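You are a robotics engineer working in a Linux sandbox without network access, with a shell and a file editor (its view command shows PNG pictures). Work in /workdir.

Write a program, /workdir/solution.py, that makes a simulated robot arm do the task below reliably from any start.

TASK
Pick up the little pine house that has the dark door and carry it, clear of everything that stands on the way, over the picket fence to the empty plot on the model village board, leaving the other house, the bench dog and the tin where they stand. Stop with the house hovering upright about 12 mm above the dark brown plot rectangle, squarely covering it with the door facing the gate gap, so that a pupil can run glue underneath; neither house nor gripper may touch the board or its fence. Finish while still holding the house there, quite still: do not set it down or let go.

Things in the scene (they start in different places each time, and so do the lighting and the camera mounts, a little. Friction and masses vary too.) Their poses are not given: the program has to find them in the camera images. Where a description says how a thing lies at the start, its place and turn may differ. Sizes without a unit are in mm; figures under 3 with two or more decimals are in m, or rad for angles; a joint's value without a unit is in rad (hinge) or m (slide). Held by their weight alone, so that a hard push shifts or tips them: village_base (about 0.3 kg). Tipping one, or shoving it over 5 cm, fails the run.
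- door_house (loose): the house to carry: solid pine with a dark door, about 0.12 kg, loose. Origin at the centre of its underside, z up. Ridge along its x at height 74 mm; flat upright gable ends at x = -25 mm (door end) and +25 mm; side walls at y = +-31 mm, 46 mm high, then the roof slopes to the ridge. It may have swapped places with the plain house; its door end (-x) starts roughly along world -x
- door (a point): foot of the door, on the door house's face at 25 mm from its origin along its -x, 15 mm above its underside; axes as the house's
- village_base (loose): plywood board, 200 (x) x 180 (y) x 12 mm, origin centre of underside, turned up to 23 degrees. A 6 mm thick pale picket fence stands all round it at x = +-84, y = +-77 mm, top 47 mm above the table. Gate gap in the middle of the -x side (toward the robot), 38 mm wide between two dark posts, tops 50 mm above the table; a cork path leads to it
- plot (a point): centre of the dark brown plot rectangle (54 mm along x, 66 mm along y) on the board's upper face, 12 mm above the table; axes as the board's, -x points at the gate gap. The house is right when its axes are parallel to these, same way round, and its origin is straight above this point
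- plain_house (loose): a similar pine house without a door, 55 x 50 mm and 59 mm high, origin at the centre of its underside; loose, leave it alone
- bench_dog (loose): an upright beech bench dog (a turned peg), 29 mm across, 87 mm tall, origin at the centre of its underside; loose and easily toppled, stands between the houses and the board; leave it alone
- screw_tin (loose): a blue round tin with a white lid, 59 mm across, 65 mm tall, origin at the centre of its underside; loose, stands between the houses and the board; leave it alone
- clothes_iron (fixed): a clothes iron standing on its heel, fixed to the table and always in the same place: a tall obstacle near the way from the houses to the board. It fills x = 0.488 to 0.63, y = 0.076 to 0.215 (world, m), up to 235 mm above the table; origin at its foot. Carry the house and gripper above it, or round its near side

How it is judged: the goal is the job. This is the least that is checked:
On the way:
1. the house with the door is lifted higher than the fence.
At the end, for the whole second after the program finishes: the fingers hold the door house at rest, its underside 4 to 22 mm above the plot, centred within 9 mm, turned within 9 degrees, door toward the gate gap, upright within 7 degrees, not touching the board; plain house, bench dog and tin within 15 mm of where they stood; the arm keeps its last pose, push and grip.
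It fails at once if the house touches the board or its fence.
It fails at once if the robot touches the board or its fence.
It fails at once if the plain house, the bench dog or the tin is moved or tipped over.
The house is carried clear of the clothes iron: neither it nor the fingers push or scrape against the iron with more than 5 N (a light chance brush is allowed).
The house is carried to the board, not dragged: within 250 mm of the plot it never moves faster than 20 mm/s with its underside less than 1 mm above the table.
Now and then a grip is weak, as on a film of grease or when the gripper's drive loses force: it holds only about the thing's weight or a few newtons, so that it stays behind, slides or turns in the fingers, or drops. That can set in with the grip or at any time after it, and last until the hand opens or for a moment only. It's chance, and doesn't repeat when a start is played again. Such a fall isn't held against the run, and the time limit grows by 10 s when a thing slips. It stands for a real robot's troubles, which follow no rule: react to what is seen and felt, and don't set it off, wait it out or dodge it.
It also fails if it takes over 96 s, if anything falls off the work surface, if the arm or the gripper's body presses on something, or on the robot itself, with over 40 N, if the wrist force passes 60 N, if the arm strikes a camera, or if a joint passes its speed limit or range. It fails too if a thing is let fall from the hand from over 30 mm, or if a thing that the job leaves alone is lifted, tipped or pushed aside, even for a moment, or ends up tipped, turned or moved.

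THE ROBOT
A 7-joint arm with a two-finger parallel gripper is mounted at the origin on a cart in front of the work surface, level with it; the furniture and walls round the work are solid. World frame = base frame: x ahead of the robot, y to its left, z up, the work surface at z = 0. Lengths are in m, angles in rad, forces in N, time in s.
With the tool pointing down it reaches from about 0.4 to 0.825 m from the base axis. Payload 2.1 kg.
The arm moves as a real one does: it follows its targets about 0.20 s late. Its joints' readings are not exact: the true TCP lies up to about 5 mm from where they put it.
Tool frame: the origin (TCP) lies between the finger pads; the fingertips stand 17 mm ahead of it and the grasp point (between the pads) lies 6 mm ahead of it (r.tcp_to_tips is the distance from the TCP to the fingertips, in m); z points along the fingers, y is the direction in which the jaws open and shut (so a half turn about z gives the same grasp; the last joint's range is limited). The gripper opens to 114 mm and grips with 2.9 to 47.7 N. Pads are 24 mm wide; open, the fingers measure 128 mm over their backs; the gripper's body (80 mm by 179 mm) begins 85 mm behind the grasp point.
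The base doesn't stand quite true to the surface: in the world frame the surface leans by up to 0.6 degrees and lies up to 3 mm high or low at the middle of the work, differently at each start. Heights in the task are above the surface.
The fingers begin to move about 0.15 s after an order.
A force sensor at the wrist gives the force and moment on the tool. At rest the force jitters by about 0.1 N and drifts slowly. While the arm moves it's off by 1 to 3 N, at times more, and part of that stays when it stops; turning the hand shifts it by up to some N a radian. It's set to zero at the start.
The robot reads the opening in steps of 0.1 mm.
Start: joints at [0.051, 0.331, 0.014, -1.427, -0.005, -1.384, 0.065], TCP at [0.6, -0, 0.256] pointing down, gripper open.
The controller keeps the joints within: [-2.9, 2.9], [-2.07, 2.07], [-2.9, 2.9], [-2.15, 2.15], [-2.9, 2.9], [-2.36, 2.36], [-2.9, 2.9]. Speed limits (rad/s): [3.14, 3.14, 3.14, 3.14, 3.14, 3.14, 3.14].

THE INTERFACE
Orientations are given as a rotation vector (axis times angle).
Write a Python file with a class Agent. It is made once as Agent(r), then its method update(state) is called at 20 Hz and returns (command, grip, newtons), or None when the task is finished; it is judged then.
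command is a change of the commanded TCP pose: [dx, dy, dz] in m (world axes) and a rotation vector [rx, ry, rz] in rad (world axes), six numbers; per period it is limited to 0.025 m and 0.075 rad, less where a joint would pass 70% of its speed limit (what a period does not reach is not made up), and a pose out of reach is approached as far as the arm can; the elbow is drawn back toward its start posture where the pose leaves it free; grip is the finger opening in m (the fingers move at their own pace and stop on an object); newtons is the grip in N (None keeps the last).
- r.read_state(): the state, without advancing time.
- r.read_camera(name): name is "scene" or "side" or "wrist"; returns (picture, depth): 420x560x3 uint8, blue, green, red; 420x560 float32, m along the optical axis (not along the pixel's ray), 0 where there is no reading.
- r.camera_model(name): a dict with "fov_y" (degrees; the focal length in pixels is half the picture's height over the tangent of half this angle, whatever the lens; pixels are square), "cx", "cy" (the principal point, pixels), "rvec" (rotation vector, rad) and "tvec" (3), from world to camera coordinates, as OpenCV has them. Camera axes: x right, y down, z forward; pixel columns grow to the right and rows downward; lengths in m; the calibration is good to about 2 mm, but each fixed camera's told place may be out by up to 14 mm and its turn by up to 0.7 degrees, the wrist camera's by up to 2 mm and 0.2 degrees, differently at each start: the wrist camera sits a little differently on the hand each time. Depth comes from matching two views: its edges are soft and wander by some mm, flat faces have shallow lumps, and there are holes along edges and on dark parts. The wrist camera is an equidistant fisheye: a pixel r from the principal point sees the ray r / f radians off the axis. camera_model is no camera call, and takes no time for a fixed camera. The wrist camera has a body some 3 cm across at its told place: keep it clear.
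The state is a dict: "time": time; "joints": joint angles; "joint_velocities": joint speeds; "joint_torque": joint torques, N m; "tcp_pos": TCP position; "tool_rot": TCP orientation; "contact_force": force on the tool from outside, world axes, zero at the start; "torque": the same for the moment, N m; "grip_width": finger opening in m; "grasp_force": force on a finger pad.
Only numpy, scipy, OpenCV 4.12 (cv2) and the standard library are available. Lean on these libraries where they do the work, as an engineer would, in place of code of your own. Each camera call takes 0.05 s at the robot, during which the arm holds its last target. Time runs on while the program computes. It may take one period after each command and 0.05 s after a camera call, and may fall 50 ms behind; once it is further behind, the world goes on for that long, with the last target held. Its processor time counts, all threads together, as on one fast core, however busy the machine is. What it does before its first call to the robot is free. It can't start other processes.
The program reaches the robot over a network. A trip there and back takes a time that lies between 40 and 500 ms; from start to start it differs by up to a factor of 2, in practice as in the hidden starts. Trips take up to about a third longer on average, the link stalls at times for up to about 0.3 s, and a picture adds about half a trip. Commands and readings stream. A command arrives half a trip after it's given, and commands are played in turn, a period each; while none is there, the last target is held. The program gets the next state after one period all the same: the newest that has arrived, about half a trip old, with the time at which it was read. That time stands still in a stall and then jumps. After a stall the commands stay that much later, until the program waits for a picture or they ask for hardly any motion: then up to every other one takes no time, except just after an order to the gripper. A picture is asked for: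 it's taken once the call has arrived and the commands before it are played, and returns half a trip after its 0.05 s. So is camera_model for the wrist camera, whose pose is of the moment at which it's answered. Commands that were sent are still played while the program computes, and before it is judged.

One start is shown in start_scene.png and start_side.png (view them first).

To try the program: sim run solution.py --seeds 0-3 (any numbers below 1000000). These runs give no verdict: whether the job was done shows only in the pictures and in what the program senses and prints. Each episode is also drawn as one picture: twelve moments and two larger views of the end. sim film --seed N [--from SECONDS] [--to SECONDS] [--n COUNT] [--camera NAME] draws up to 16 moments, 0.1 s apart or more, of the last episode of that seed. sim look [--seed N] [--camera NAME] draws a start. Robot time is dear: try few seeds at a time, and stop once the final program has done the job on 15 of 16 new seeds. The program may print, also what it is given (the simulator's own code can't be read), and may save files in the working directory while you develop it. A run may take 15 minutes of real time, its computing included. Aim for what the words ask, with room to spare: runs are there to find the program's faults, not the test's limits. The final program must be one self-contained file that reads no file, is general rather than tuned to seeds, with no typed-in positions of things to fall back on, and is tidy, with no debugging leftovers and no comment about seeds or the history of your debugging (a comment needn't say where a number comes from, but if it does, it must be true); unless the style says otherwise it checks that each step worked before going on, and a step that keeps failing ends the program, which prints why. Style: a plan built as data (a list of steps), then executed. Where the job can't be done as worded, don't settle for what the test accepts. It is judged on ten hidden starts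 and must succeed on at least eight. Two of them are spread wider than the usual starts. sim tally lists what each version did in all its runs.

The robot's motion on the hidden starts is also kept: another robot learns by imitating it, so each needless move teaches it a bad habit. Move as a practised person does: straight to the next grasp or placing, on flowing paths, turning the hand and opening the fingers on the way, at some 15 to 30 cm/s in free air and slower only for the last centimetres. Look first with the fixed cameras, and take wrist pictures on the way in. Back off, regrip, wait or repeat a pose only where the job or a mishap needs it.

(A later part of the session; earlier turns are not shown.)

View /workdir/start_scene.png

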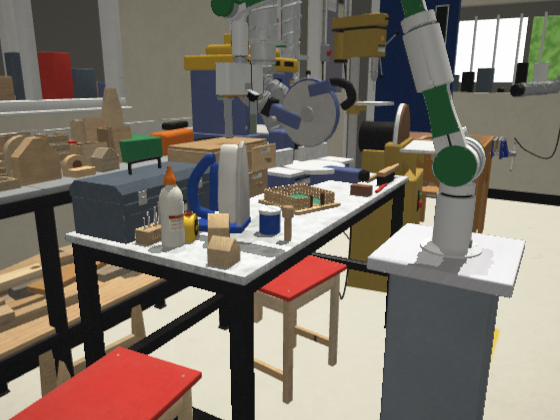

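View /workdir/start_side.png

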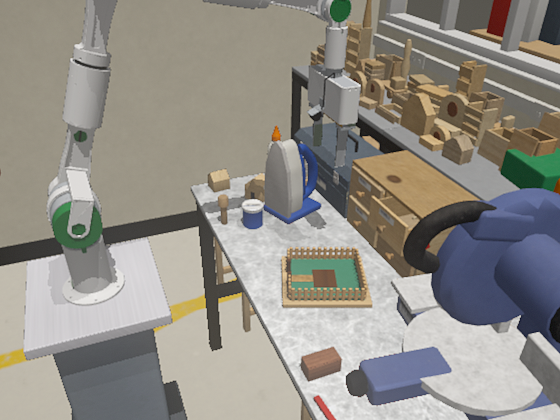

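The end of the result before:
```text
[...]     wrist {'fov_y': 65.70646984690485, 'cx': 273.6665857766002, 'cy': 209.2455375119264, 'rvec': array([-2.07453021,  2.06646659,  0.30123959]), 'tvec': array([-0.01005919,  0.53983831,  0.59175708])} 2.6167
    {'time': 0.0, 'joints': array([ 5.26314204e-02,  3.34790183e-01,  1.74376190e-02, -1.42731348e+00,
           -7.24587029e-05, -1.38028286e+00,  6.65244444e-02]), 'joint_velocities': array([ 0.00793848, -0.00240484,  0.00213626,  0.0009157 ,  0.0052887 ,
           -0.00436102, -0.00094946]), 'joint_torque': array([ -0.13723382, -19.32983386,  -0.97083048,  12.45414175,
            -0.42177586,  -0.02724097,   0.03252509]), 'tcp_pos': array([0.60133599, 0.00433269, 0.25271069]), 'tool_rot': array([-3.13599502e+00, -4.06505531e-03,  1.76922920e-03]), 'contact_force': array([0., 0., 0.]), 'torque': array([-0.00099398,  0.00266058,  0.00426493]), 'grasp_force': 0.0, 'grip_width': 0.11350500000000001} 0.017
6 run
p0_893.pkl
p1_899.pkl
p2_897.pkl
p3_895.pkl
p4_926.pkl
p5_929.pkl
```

```bash
cd /workdir; cat > util.py <<'E'
import numpy as np, cv2, pickle, glob
from scipy.spatial.transform import Rotation as Ro
def cloud(img,dep,m,fish):
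    f=210/np.tan(np.radians(m['fov_y'])/2)
    u,v=np.meshgrid(np.arange(560),np.arange(420))
    x=(u-m['cx'])/f;y=(v-m['cy'])/f
    if fish:
        r=np.hypot(x,y)+1e-9;k=np.tan(r)/r;x=x*k;y=y*k
    P=np.dstack([x*dep,y*dep,dep]);R=Ro.from_rotvec(m['rvec']).as_matrix()
    return (P-m['tvec'])@R
def top(P,img,dep,x0=.25,x1=.85,y0=-.5,y1=.6,s=.002,zmax=.12):
    ok=(dep>0)&(P[...,2]<.26)&(P[...,2]>-.03);p=P[ok];c=img[ok];o=np.argsort(p[:,2]);p=p[o];c=c[o]
    H=int((x1-x0)/s);W=int((y1-y0)/s)
    i=((x1-p[:,0])/s).astype(int);j=((y1-p[:,1])/s).astype(int);k=(i>=0)&(i<H-1)&(j>=0)&(j<W-1)
    A=np.zeros((H,W,3),np.uint8);B=A.copy()
    h=cv2.applyColorMap(np.clip((p[:,2]+.01)/zmax*255,0,255).astype(np.uint8)[:,None],cv2.COLORMAP_TURBO)[:,0]
    for a,b in((1,1),(0,1),(1,0),(0,0)):
        A[i[k]+a,j[k]+b]=c[k];B[i[k]+a,j[k]+b]=h[k]
    return np.hstack([A,B])
E
cat > v.py <<'E'
from util import *
import sys
fs=sorted(glob.glob('d/p*'))
d=pickle.load(open(fs[0],'rb'))
o=[]
for n in('scene','side','wrist'):
    (im,de),m=d[n];P=cloud(im,de,m,n=='wrist');o.append(top(P,im,de))
    R=Ro.from_rotvec(m['rvec']).as_matrix();print(n,-R.T@m['tvec'],R[2])
cv2.imwrite('a.png',np.vstack(o))
o=[];o2=[]
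for f in fs:
    d=pickle.load(open(f,'rb'))
    o.append(np.hstack([cv2.resize(d['scene'][0][0][160:290,150:350],None,fx=2.5,fy=2.5,interpolation=cv2.INTER_CUBIC),cv2.resize(d['side'][0][0][150:315,180:400],(433,325),interpolation=cv2.INTER_CUBIC)]))
    (im,de),m=d['wrist'];R=Ro.from_rotvec(m['rvec']).as_matrix();T=Ro.from_rotvec(d['st']['tool_rot']).as_matrix()
    print(T.T@(-R.T@m['tvec']-d['st']['tcp_pos']),Ro.from_matrix(T.T@R.T).as_rotvec())
cv2.imwrite('b.png',np.hstack([np.vstack(o[:3]),np.vstack(o[3:])]))
E
python3 v.py
```

View /workdir/a.png

View /workdir/b.png

```text
scene [-0.19377478  1.10444651  0.36727453] [ 0.48023748 -0.83953223 -0.25408187]
side [ 0.04916852 -1.01633874  0.73143035] [ 0.30493657  0.79448741 -0.52516992]
wrist [ 0.68286663 -0.01067104  0.41400507] [-0.28793748 -0.00128523 -0.95764835]
[ 0.08278469  0.01326957 -0.16360919] [-0.22352997 -0.22207737  1.5585329 ]
[ 0.08281424  0.01327822 -0.16366775] [-0.22340938 -0.22183104  1.5585223 ]
[ 0.08282914  0.01349024 -0.16371192] [-0.22332618 -0.22181395  1.55885728]
[ 0.08282562  0.0134877  -0.16372227] [-0.22330837 -0.22180947  1.5588561 ]
[ 0.08279803  0.01348665 -0.16368124] [-0.22346347 -0.22195984  1.55884385]
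[ 0.08281609  0.01346452 -0.16368203] [-0.22335569 -0.22188128  1.55880808]
```

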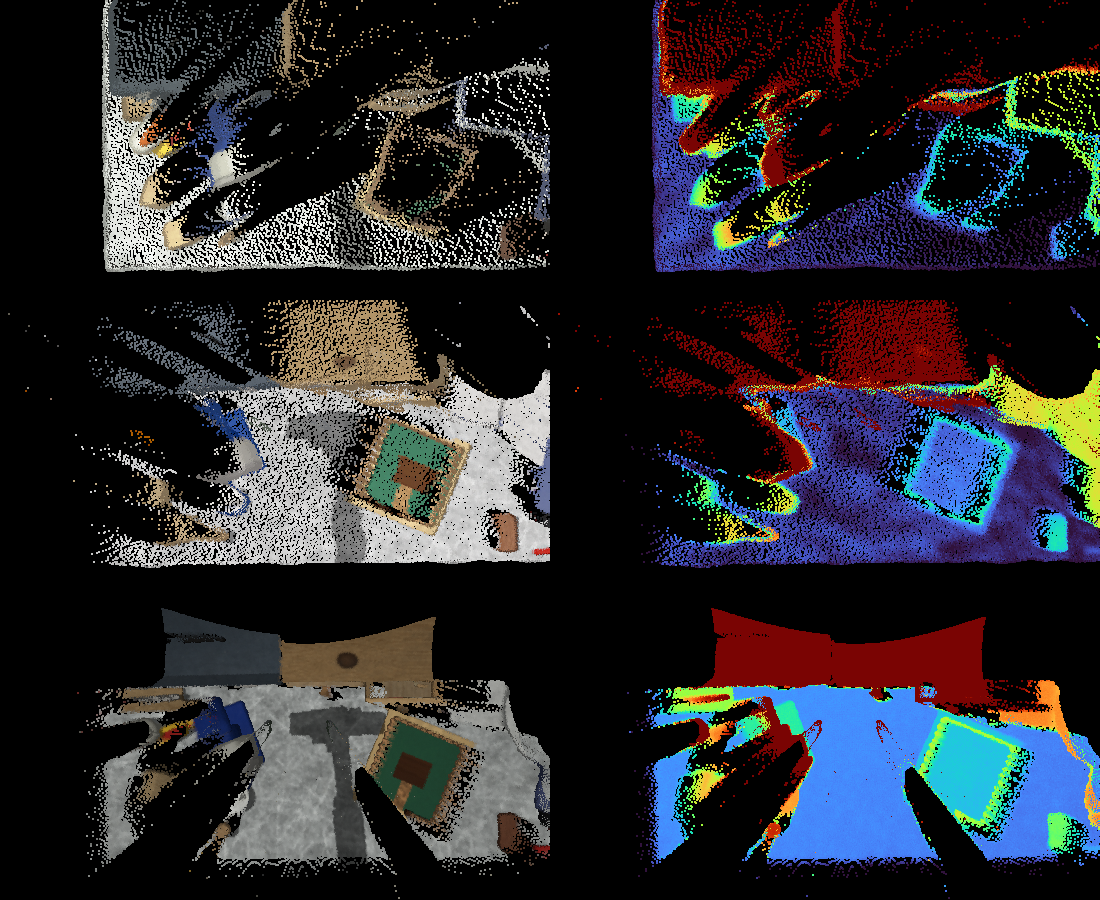

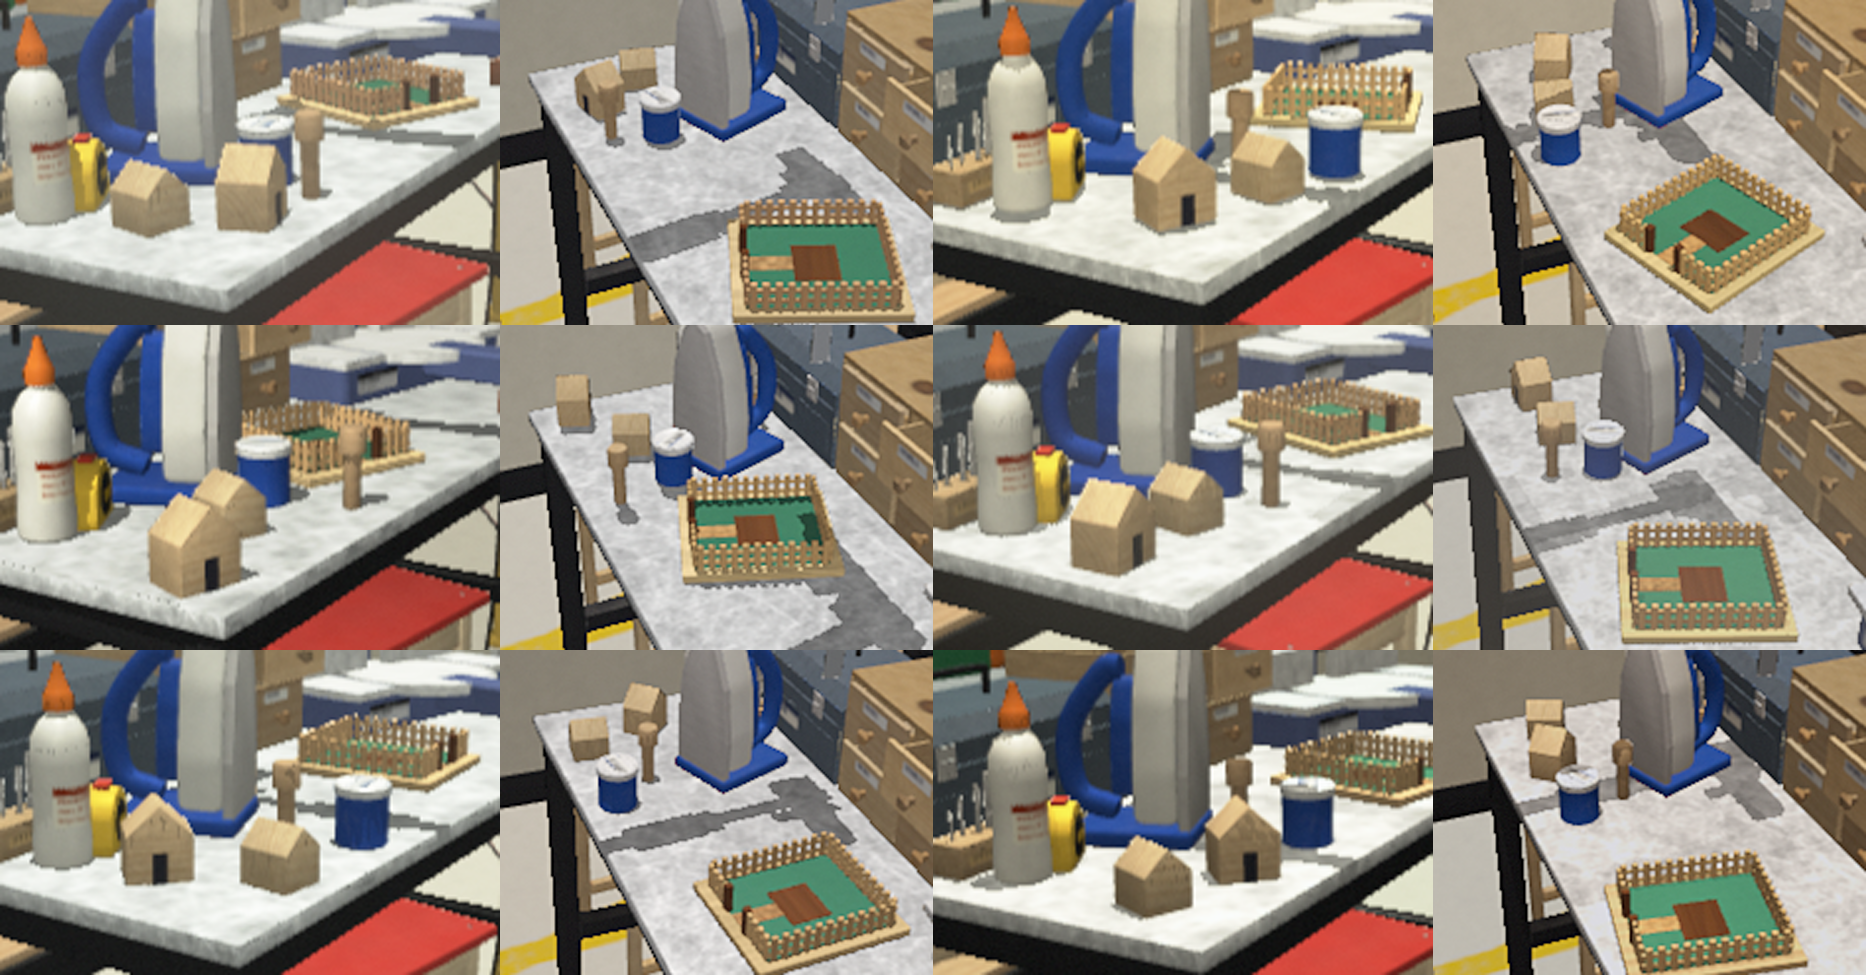

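```bash
cd /workdir; cat > v2.py <<'E'
from util import *
fs=sorted(glob.glob('d/p*'))
o=[]
for f in fs:
  d=pickle.load(open(f,'rb'));row=[]
  for n in('scene','side','wrist'):
    (im,de),m=d[n];P=cloud(im,de,m,n=='wrist')
    ok=(de>0)&(abs(P[...,2])<.03)&(P[...,0]>.35)&(P[...,0]<.65)&(abs(P[...,1])<.42)&(np.ptp(im,axis=2)<20)
    p=P[ok];A=np.c_[p[:,0]-.5,p[:,1],np.ones(len(p))];k=np.ones(len(p),bool)
    for t in(.02,.01,.005,.004):
        c=np.linalg.lstsq(A[k],p[k,2],rcond=None)[0];e=p[:,2]-A@c;k=abs(e)<t
    print(f,n,c.round(4),e[k].std().round(4),k.mean().round(2))
    E=P[...,2]-(c[0]*(P[...,0]-.5)+c[1]*P[...,1]+c[2])
    v=cv2.applyColorMap(np.clip((E+.01)/.03*255,0,255).astype(np.uint8),cv2.COLORMAP_TURBO);v[de==0]=0
    row.append(v)
  o.append(np.hstack(row))
cv2.imwrite('a.png',np.vstack(o[:3]))
E
python3 v2.py
```

View /workdir/a.png

```text
d/p0_893.pkl scene [ 0.0029  0.0091 -0.0046] 0.0019 0.69
d/p0_893.pkl side [-0.0036  0.0111 -0.0029] 0.002 0.77
d/p0_893.pkl wrist [0.0065 0.0043 0.0108] 0.0009 0.96
d/p1_899.pkl scene [ 0.0077  0.0161 -0.0208] 0.0018 0.74
d/p1_899.pkl side [0.011  0.0164 0.0118] 0.0019 0.85
d/p1_899.pkl wrist [0.0091 0.0019 0.0026] 0.001 0.91
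d/p2_897.pkl scene [ 0.0059 -0.0024 -0.0021] 0.0019 0.66
d/p2_897.pkl side [ 0.0152 -0.009  -0.0115] 0.0019 0.79
d/p2_897.pkl wrist [0.0162 0.0006 0.0038] 0.0009 0.96
d/p3_895.pkl scene [-0.005   0.0074 -0.014 ] 0.002 0.74
d/p3_895.pkl side [-0.0085 -0.0026 -0.0109] 0.002 0.79
d/p3_895.pkl wrist [-0.0018 -0.0036  0.0045] 0.0009 0.95
d/p4_926.pkl scene [-0.0086 -0.0056  0.0074] 0.0018 0.68
d/p4_926.pkl side [-0.0054  0.0031 -0.0022] 0.002 0.78
d/p4_926.pkl wrist [ 0.     -0.0049  0.0063] 0.0009 0.95
d/p5_929.pkl scene [-0.0084  0.0017  0.0033] 0.0019 0.63
d/p5_929.pkl side [-0.0033  0.0134  0.0061] 0.0019 0.83
d/p5_929.pkl wrist [0.0067 0.0046 0.0003] 0.0009 0.95
```

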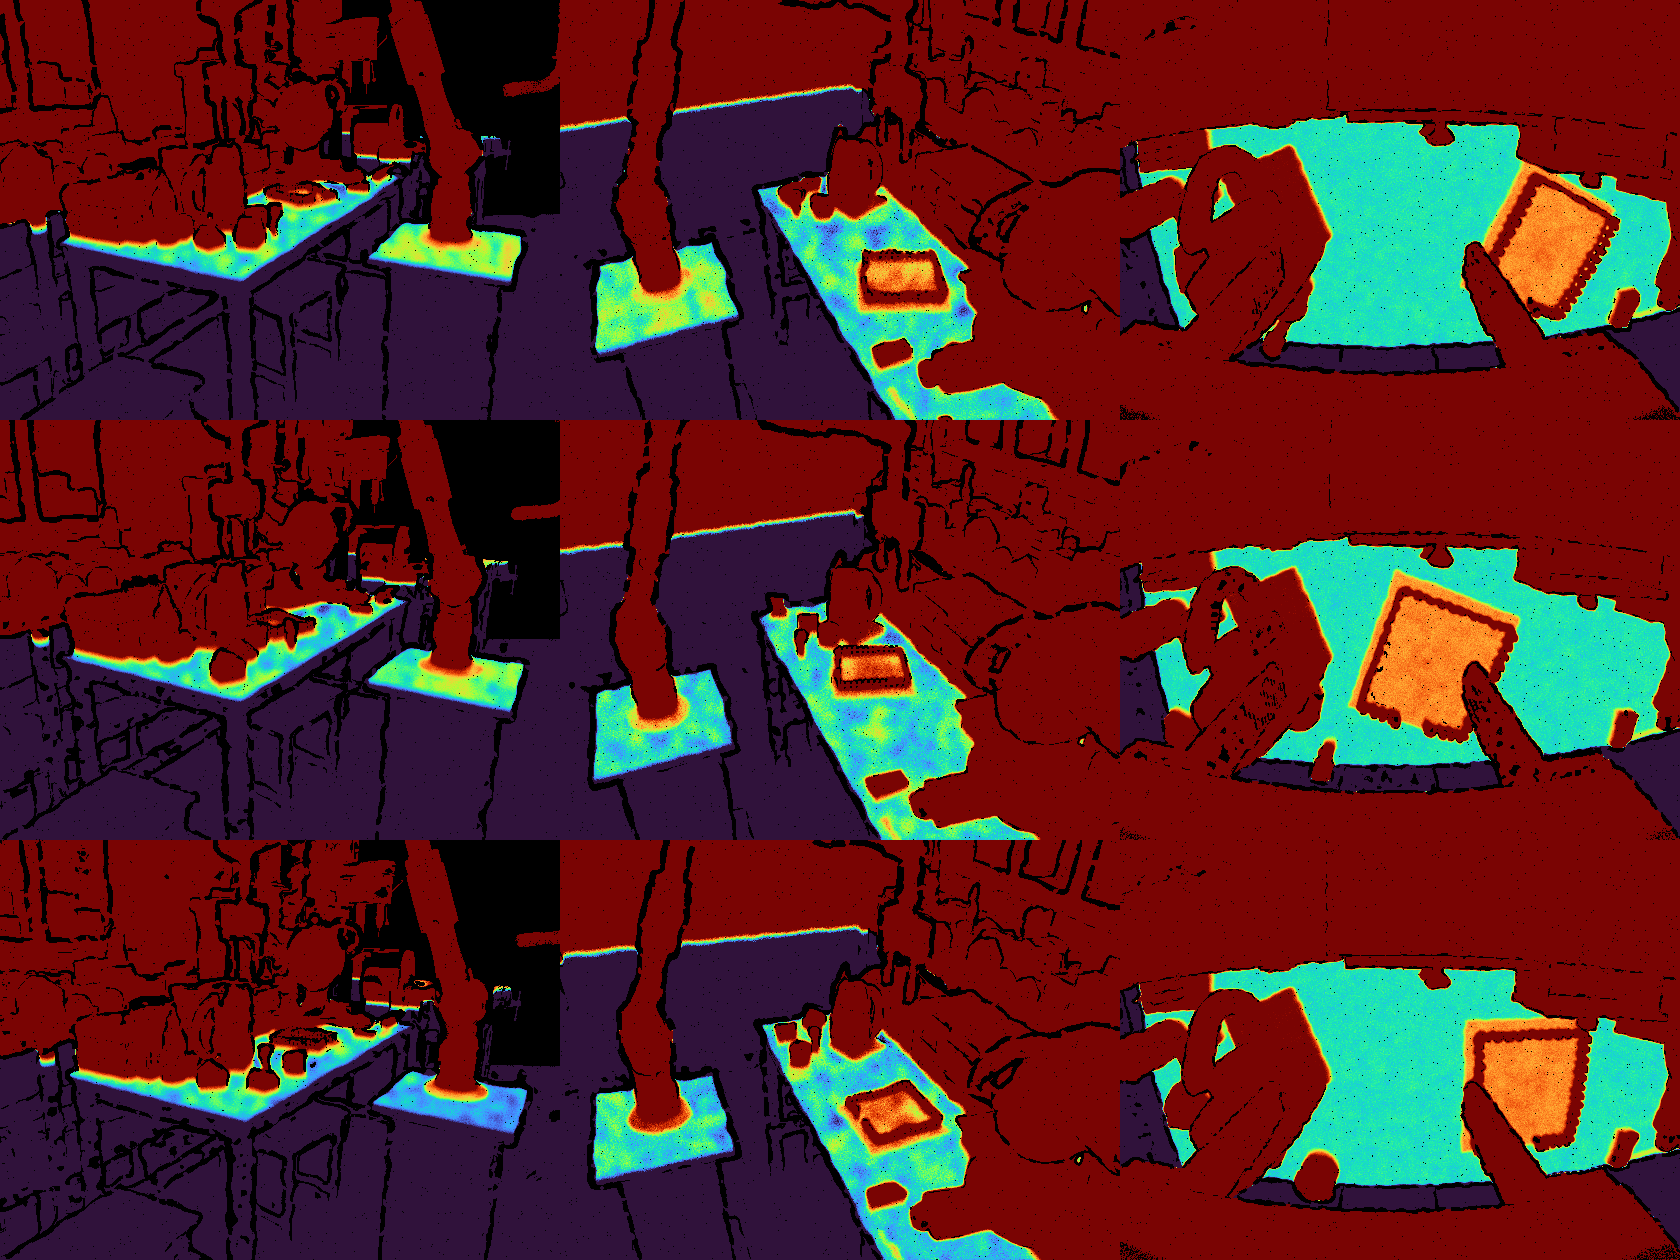

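```bash
cd /workdir; mkdir -p e; cat > probe2.py <<'E'
import numpy as np, pickle, time, os
class Agent:
    def __init__(s,r):
        s.r=r; s.g=s.run(); s.log=[]; s.c=np.zeros(3)
    def mv(s,a,b,c,T):
        n=int(T*20);p=np.array(a,float)
        for i in range(1,n+1):
            t=i/n;t=t**3*(10-15*t+6*t*t)
            q=(1-t)**2*np.array(a)+2*t*(1-t)*np.array(b)+t*t*np.array(c)
            s.c+=q-p
            yield np.r_[q-p,0,0,0],.114,None
            p=q
        for i in range(20): yield np.zeros(6),.114,None
    def run(s):
        r=s.r; out={'st':s.st}
        for n in ('scene','side','wrist'):
            out[n]=(r.read_camera(n),r.camera_model(n))
        yield from s.mv([.6,0,.256],[.40,0.03,.32],[.42,.28,.22],2)
        out['w2']=(r.read_camera('wrist'),r.camera_model('wrist'));out['st2']=r.read_state()
        out['log']=s.log
        pickle.dump(out,open('e/%d.pkl'%(out['scene'][1]['tvec'][0]*1e6),'wb'));print(out['scene'][1]['tvec'][0])
    def update(s,st):
        s.st=st; s.log.append((st,s.c.copy()))
        return next(s.g,None)
E
sim run probe2.py --seeds 6-11; cat > v3.py <<'E'
from util import *
np.set_printoptions(precision=4,suppress=True,linewidth=200)
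o=[];w=[]
for f in sorted(glob.glob('e/*')):
    d=pickle.load(open(f,'rb'))
    (im,de),m=d['w2'];P=cloud(im,de,m,1);o.append(top(P,im,de,.3,.7,.05,.45,.00125,.25));w.append(im)
    print(f,[ (d['log'][i][0]['tcp_pos']-d['log'][i][1]-[.6,0,.256]) for i in (0,-1)],d['st2']['tool_rot'])
cv2.imwrite('a.png',np.hstack([np.vstack(o[:3]),np.vstack(o[3:])]))
cv2.imwrite('b.png',np.vstack([np.hstack(w[:3]),np.hstack(w[3:])]))
for st,c in d['log']: print(round(st['time'],3),c+[.6,0,.256],st['tcp_pos'],st['contact_force'],st['joints'])
E
python3 v3.py
```

View /workdir/a.png

View /workdir/b.png

```text
seed 6: ran (7.54 s)
  peaks (forces smoothed over 0.04 s; joint_speed as a share of its limit): {'wrist_N': 1.0, 'joint_speed': 0.23}
  printed:
    0.4395787214021555
seed 7: ran (6.92 s)
  peaks (forces smoothed over 0.04 s; joint_speed as a share of its limit): {'wrist_N': 0.89, 'joint_speed': 0.23}
  printed:
    0.40219767100408055
seed 8: ran (6.9 s)
  peaks (forces smoothed over 0.04 s; joint_speed as a share of its limit): {'wrist_N': 0.89, 'joint_speed': 0.23}
  printed:
    0.4234748074298612
seed 9: ran (6.92 s)
  peaks (forces smoothed over 0.04 s; joint_speed as a share of its limit): {'wrist_N': 0.92, 'joint_speed': 0.23}
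  printed:
    0.3876935237083398
seed 10: ran (8.49 s)
  peaks (forces smoothed over 0.04 s; joint_speed as a share of its limit): {'wrist_N': 0.95, 'joint_speed': 0.23}
  printed:
    0.4115439237198709
seed 11: ran (8.56 s)
  peaks (forces smoothed over 0.04 s; joint_speed as a share of its limit): {'wrist_N': 1.06, 'joint_speed': 0.22}
  printed:
    0.41034761583039325
seed 6 drawn, picture: /workdir/pics/film_12_6.png
seed 7 drawn, picture: /workdir/pics/film_12_7.png
seed 8 drawn, picture: /workdir/pics/film_12_8.png
seed 9 drawn, picture: /workdir/pics/film_12_9.png
seed 10 drawn, picture: /workdir/pics/film_12_10.png
seed 11 drawn, picture: /workdir/pics/film_12_11.png
6 run
e/387693.pkl [array([-0.0004,  0.0031, -0.0051]), array([ 0.0001, -0.0002, -0.0004])] [ 3.1416 -0.      0.0002]
e/402197.pkl [array([ 0.0012,  0.0041, -0.0008]), array([ 0.0001, -0.0002, -0.0004])] [ 3.1416 -0.      0.0002]
e/410347.pkl [array([-0.0015,  0.0028, -0.0051]), array([ 0.0004, -0.0008, -0.0004])] [ 3.1416 -0.      0.0002]
e/411543.pkl [array([ 0.0004,  0.0025, -0.0031]), array([ 0.0001, -0.0004, -0.0004])] [-3.1416  0.     -0.0002]
e/423474.pkl [array([ 0.0012,  0.0031, -0.0008]), array([ 0.0001, -0.0002, -0.0004])] [-3.1416  0.     -0.0002]
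e/439578.pkl [array([ 0.0001,  0.0037, -0.0008]), array([ 0.0001, -0.0002, -0.0004])] [-3.1416  0.     -0.0002]
0.0 [0.6   0.    0.256] [0.6001 0.0037 0.2552] [0. 0. 0.] [ 0.0517  0.3306  0.0173 -1.4273 -0.     -1.3836  0.0656]
2.1 [0.5999 0.     0.256 ] [0.6001 0.0042 0.2553] [-0.2809 -0.0091  0.2644] [ 0.0526  0.3306  0.0173 -1.4272 -0.     -1.3837  0.0656]
2.15 [0.5995 0.0001 0.2561] [0.6001 0.0042 0.2553] [0.0198 0.1147 0.1171] [ 0.0526  0.3306  0.0174 -1.4272 -0.     -1.3837  0.0656]
2.192 [0.5985 0.0002 0.2565] [0.6001 0.0042 0.2553] [-0.0202  0.0936  0.0426] [ 0.0526  0.3306  0.0173 -1.4272 -0.     -1.3837  0.0656]
2.25 [0.5966 0.0005 0.2571] [0.6001 0.0042 0.2553] [-0.1653  0.1121  0.1641] [ 0.0526  0.3306  0.0173 -1.4272 -0.     -1.3837  0.0656]
2.3 [0.5936 0.001  0.258 ] [0.6001 0.0042 0.2553] [-0.3068  0.1645  0.1245] [ 0.0526  0.3306  0.0173 -1.4272 -0.     -1.3837  0.0656]
2.35 [0.5895 0.0018 0.2593] [0.6001 0.0042 0.2553] [-0.0438  0.1461  0.1636] [ 0.0526  0.3306  0.0173 -1.4272 -0.     -1.3837  0.0656]
2.4 [0.5842 0.0028 0.2609] [0.6001 0.0042 0.2553] [-0.3148  0.2189  0.1035] [ 0.0526  0.3306  0.0173 -1.4272 -0.     -1.3837  0.0656]
2.45 [0.5776 0.0042 0.2629] [0.6001 0.0042 0.2553] [-0.1259  0.1238  0.1292] [ 0.0526  0.3306  0.0173 -1.4272 -0.     -1.3837  0.0656]
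2.5 [0.5698 0.0061 0.2651] [0.6001 0.0042 0.2553] [-0.1107  0.1983  0.0681] [ 0.0526  0.3306  0.0173 -1.4272 -0.     -1.3837  0.0656]
2.55 [0.561  0.0086 0.2675] [0.6001 0.0042 0.2553] [-0.1952  0.001   0.1853] [ 0.0526  0.3306  0.0173 -1.4272 -0.     -1.3837  0.0656]
2.592 [0.5512 0.0117 0.27  ] [0.6001 0.0042 0.2554] [ 0.0214  0.121  -0.0456] [ 0.0526  0.3304  0.0174 -1.4272 -0.     -1.3837  0.0656]
2.65 [0.5406 0.0156 0.2725] [0.6001 0.004  0.2558] [-0.1569 -0.1205  0.398 ] [ 0.0526  0.3296  0.0174 -1.4273 -0.0005 -1.3837  0.0656]
2.692 [0.5295 0.0205 0.2749] [0.6    0.0038 0.2566] [-0.0852  0.3386 -0.1179] [ 0.0526  0.3284  0.0172 -1.4273 -0.0011 -1.3836  0.0656]
2.742 [0.5181 0.0263 0.277 ] [0.5995 0.0032 0.2578] [ 0.633   0.2202 -0.0894] [ 0.0528  0.3256  0.0165 -1.4284 -0.0018 -1.3835  0.0658]
2.8 [0.5066 0.0332 0.2788] [0.597  0.0026 0.2587] [ 0.0044 -0.5947  0.0191] [ 0.0535  0.3202  0.015  -1.4337 -0.002  -1.3835  0.0666]
2.85 [0.4952 0.0412 0.2801] [0.5936 0.0022 0.2594] [-0.0856 -0.0305 -0.1245] [ 0.0544  0.3137  0.0136 -1.4411 -0.002  -1.3835  0.0676]
2.9 [0.4842 0.0504 0.2808] [0.5892 0.0017 0.2603] [-0.3761 -0.163  -0.9463] [ 0.0556  0.3048  0.012  -1.4508 -0.002  -1.3835  0.0692]
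2.942 [0.4737 0.0608 0.2809] [0.5847 0.0014 0.2614] [-0.3677 -1.7184 -1.3031] [ 0.0579  0.2957  0.0099 -1.4605 -0.0026 -1.3835  0.071 ]
3.0 [0.4639 0.0724 0.2803] [0.5772 0.0032 0.2634] [-0.1186 -0.4615 -0.6406] [ 0.0634  0.2801  0.0078 -1.4766 -0.0022 -1.3835  0.0745]
3.05 [0.455 0.085 0.279] [0.5698 0.0054 0.2654] [0.257  0.5416 0.4303] [ 0.0696  0.2642  0.0063 -1.4926 -0.0021 -1.3835  0.0786]
3.1 [0.4471 0.0986 0.277 ] [0.5616 0.0082 0.2677] [0.5604 1.0754 0.2229] [ 0.0768  0.2463  0.0048 -1.5102 -0.0016 -1.3836  0.084 ]
3.15 [0.4401 0.113  0.2742] [0.5525 0.0115 0.2702] [0.2279 2.0394 0.7709] [ 0.0851  0.2265  0.0036 -1.5294 -0.0013 -1.3836  0.0911]
3.2 [0.4343 0.128  0.2709] [0.5427 0.0156 0.2727] [0.8467 1.203  1.5827] [ 0.0948  0.2054  0.0027 -1.55   -0.0011 -1.3841  0.1   ]
3.242 [0.4295 0.1434 0.267 ] [0.5341 0.0196 0.2746] [0.1855 0.1689 1.1384] [ 0.104   0.1869  0.0026 -1.5678 -0.0011 -1.3845  0.1091]
3.292 [0.4257 0.1591 0.2626] [0.5234 0.0251 0.2768] [-0.456  -0.2001 -0.4892] [ 0.1165  0.1642  0.0026 -1.5899 -0.0008 -1.3848  0.122 ]
3.35 [0.4228 0.1746 0.258 ] [0.5106 0.0322 0.2789] [0.4398 1.1838 1.3977] [ 0.1328  0.1376  0.0031 -1.6161 -0.001  -1.385   0.1401]
3.392 [0.4207 0.1898 0.2531] [0.5015 0.038  0.28  ] [ 0.1651 -0.0053  0.4266] [ 0.1456  0.119   0.0042 -1.6347 -0.001  -1.3851  0.1553]
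3.442 [0.4193 0.2043 0.2483] [0.4907 0.0458 0.2809] [0.5904 0.9143 1.4552] [ 0.1623  0.0976  0.0065 -1.6565 -0.0009 -1.3853  0.176 ]
3.5 [0.4185 0.218  0.2435] [0.4779 0.0557 0.2812] [ 0.735  -0.9081 -0.1421] [ 0.1829  0.0746  0.0112 -1.681  -0.0016 -1.387   0.2039]
3.55 [0.4182 0.2306 0.2389] [0.4672 0.0667 0.2806] [-1.183  -2.4519 -1.4618] [ 0.202   0.0573  0.0191 -1.7009 -0.0009 -1.3884  0.2316]
3.6 [0.4182 0.2419 0.2348] [0.4591 0.0792 0.2794] [-0.1972 -0.5143  0.5558] [ 0.2221  0.0427  0.029  -1.7188 -0.0009 -1.3837  0.2614]
3.65 [0.4184 0.2518 0.231 ] [0.4513 0.0922 0.2775] [-1.5307 -0.6475 -0.0889] [ 0.2427  0.0311  0.04   -1.7351 -0.0009 -1.3791  0.2928]
3.7 [0.4187 0.2601 0.2278] [0.4446 0.106  0.275 ] [-1.5471 -0.3935 -0.0244] [ 0.2638  0.0228  0.0521 -1.7493 -0.0009 -1.3731  0.3256]
3.75 [0.4191 0.2668 0.2252] [0.4388 0.1204 0.2719] [-0.6737 -1.1979 -0.0078] [ 0.2853  0.018   0.0648 -1.7612 -0.0009 -1.366   0.3596]
3.792 [0.4194 0.272  0.2232] [0.4346 0.1329 0.269 ] [-0.2862  0.5916  0.4007] [ 0.3036  0.0166  0.0757 -1.7693 -0.0009 -1.3593  0.3885]
3.842 [0.4197 0.2757 0.2217] [0.4302 0.1485 0.2653] [-0.2803 -0.8328 -0.9209] [ 0.3255  0.017   0.0896 -1.7771 -0.0009 -1.35    0.4235]
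3.892 [0.4199 0.2781 0.2207] [0.4264 0.1642 0.262 ] [-0.2324  0.8568  0.125 ] [ 0.3469  0.0197  0.1039 -1.782  -0.0019 -1.3414  0.4587]
3.95 [0.42   0.2794 0.2202] [0.4231 0.1828 0.2571] [ 1.4494  0.5628 -0.5598] [ 0.3699  0.0273  0.1221 -1.7852 -0.0036 -1.3297  0.4975]
4.0 [0.42   0.2799 0.22  ] [0.4211 0.1977 0.2527] [-0.6682  0.866   0.3424] [ 0.3891  0.0362  0.1343 -1.7858 -0.0046 -1.3192  0.5256]
4.05 [0.42 0.28 0.22] [0.4204 0.2106 0.248 ] [-0.8362 -0.1561  0.3939] [ 0.4064  0.0466  0.1438 -1.7858 -0.0075 -1.3072  0.5527]
4.1 [0.42 0.28 0.22] [0.4197 0.2231 0.2428] [ 0.287  -0.0714  0.053 ] [ 0.4228  0.0578  0.1523 -1.7857 -0.0096 -1.2946  0.5787]
4.15 [0.42 0.28 0.22] [0.4178 0.2336 0.2379] [ 0.506   0.6586 -1.1982] [ 0.4379  0.0694  0.1594 -1.7845 -0.0116 -1.2885  0.6032]
4.2 [0.42 0.28 0.22] [0.4173 0.2433 0.234 ] [ 0.386   0.7379 -0.1316] [ 0.4515  0.0804  0.1648 -1.7815 -0.014  -1.2813  0.623 ]
4.25 [0.42 0.28 0.22] [0.4173 0.2519 0.2307] [0.6459 0.8517 0.0278] [ 0.4636  0.0906  0.1687 -1.7777 -0.0161 -1.2744  0.6398]
4.292 [0.42 0.28 0.22] [0.4173 0.258  0.2284] [-0.277   1.0565  0.6671] [ 0.4726  0.0983  0.1709 -1.7745 -0.0177 -1.2703  0.6508]
4.342 [0.42 0.28 0.22] [0.4177 0.2641 0.2261] [ 0.393   1.3977 -0.1167] [ 0.4819  0.1067  0.1724 -1.7704 -0.0195 -1.2658  0.6613]
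4.392 [0.42 0.28 0.22] [0.4181 0.2689 0.2243] [-0.1678  1.135  -0.3306] [ 0.4896  0.1138  0.1727 -1.7666 -0.0208 -1.2625  0.6692]
4.45 [0.42 0.28 0.22] [0.4185 0.2732 0.2227] [ 0.201   1.0444 -0.1414] [ 0.497   0.1203  0.1725 -1.763  -0.0221 -1.2598  0.6756]
4.5 [0.42 0.28 0.22] [0.4185 0.2763 0.2216] [-0.1779 -0.2597 -0.1882] [ 0.5027  0.1245  0.1717 -1.7605 -0.0221 -1.2581  0.679 ]
4.55 [0.42 0.28 0.22] [0.4187 0.2779 0.221 ] [-0.6486  0.1292  0.1321] [ 0.5074  0.1276  0.1694 -1.7586 -0.0224 -1.257   0.6812]
4.592 [0.42 0.28 0.22] [0.419  0.2786 0.2206] [-0.2939 -0.3282  0.2492] [ 0.511   0.1295  0.1666 -1.7573 -0.0225 -1.2565  0.6822]
4.642 [0.42 0.28 0.22] [0.4193 0.2791 0.2202] [-0.0214  0.0613  0.1344] [ 0.5149  0.1313  0.1629 -1.756  -0.0226 -1.256   0.6828]
4.7 [0.42 0.28 0.22] [0.4197 0.2793 0.22  ] [-0.3925 -0.0883  0.2397] [ 0.5192  0.1329  0.1584 -1.7547 -0.0226 -1.2556  0.683 ]
4.75 [0.42 0.28 0.22] [0.4199 0.2793 0.2199] [-0.3389 -0.2915  0.1781] [ 0.5228  0.1339  0.1545 -1.7539 -0.0226 -1.2554  0.683 ]
4.8 [0.42 0.28 0.22] [0.4201 0.2794 0.2198] [-0.1083 -0.2424  0.2142] [ 0.5262  0.1348  0.1506 -1.7531 -0.0222 -1.2552  0.683 ]
4.842 [0.42 0.28 0.22] [0.4201 0.2795 0.2197] [-0.176  -0.2371 -0.003 ] [ 0.5291  0.1354  0.1475 -1.7525 -0.0217 -1.2552  0.683 ]
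4.9 [0.42 0.28 0.22] [0.4201 0.2796 0.2197] [-0.2768  0.1283 -0.0703] [ 0.533   0.1362  0.1432 -1.7517 -0.0211 -1.2551  0.6824]
4.942 [0.42 0.28 0.22] [0.4201 0.2796 0.2196] [-0.3145 -0.1622  0.1631] [ 0.5357  0.1367  0.1402 -1.7512 -0.0206 -1.2551  0.682 ]
5.0 [0.42 0.28 0.22] [0.4201 0.2797 0.2196] [-0.2648 -0.0532 -0.0014] [ 0.5395  0.1373  0.1361 -1.7505 -0.02   -1.255   0.6813]
5.05 [0.42 0.28 0.22] [0.4201 0.2798 0.2196] [-0.4938 -0.0259  0.0889] [ 0.5426  0.1379  0.1326 -1.7499 -0.0195 -1.255   0.6807]
```

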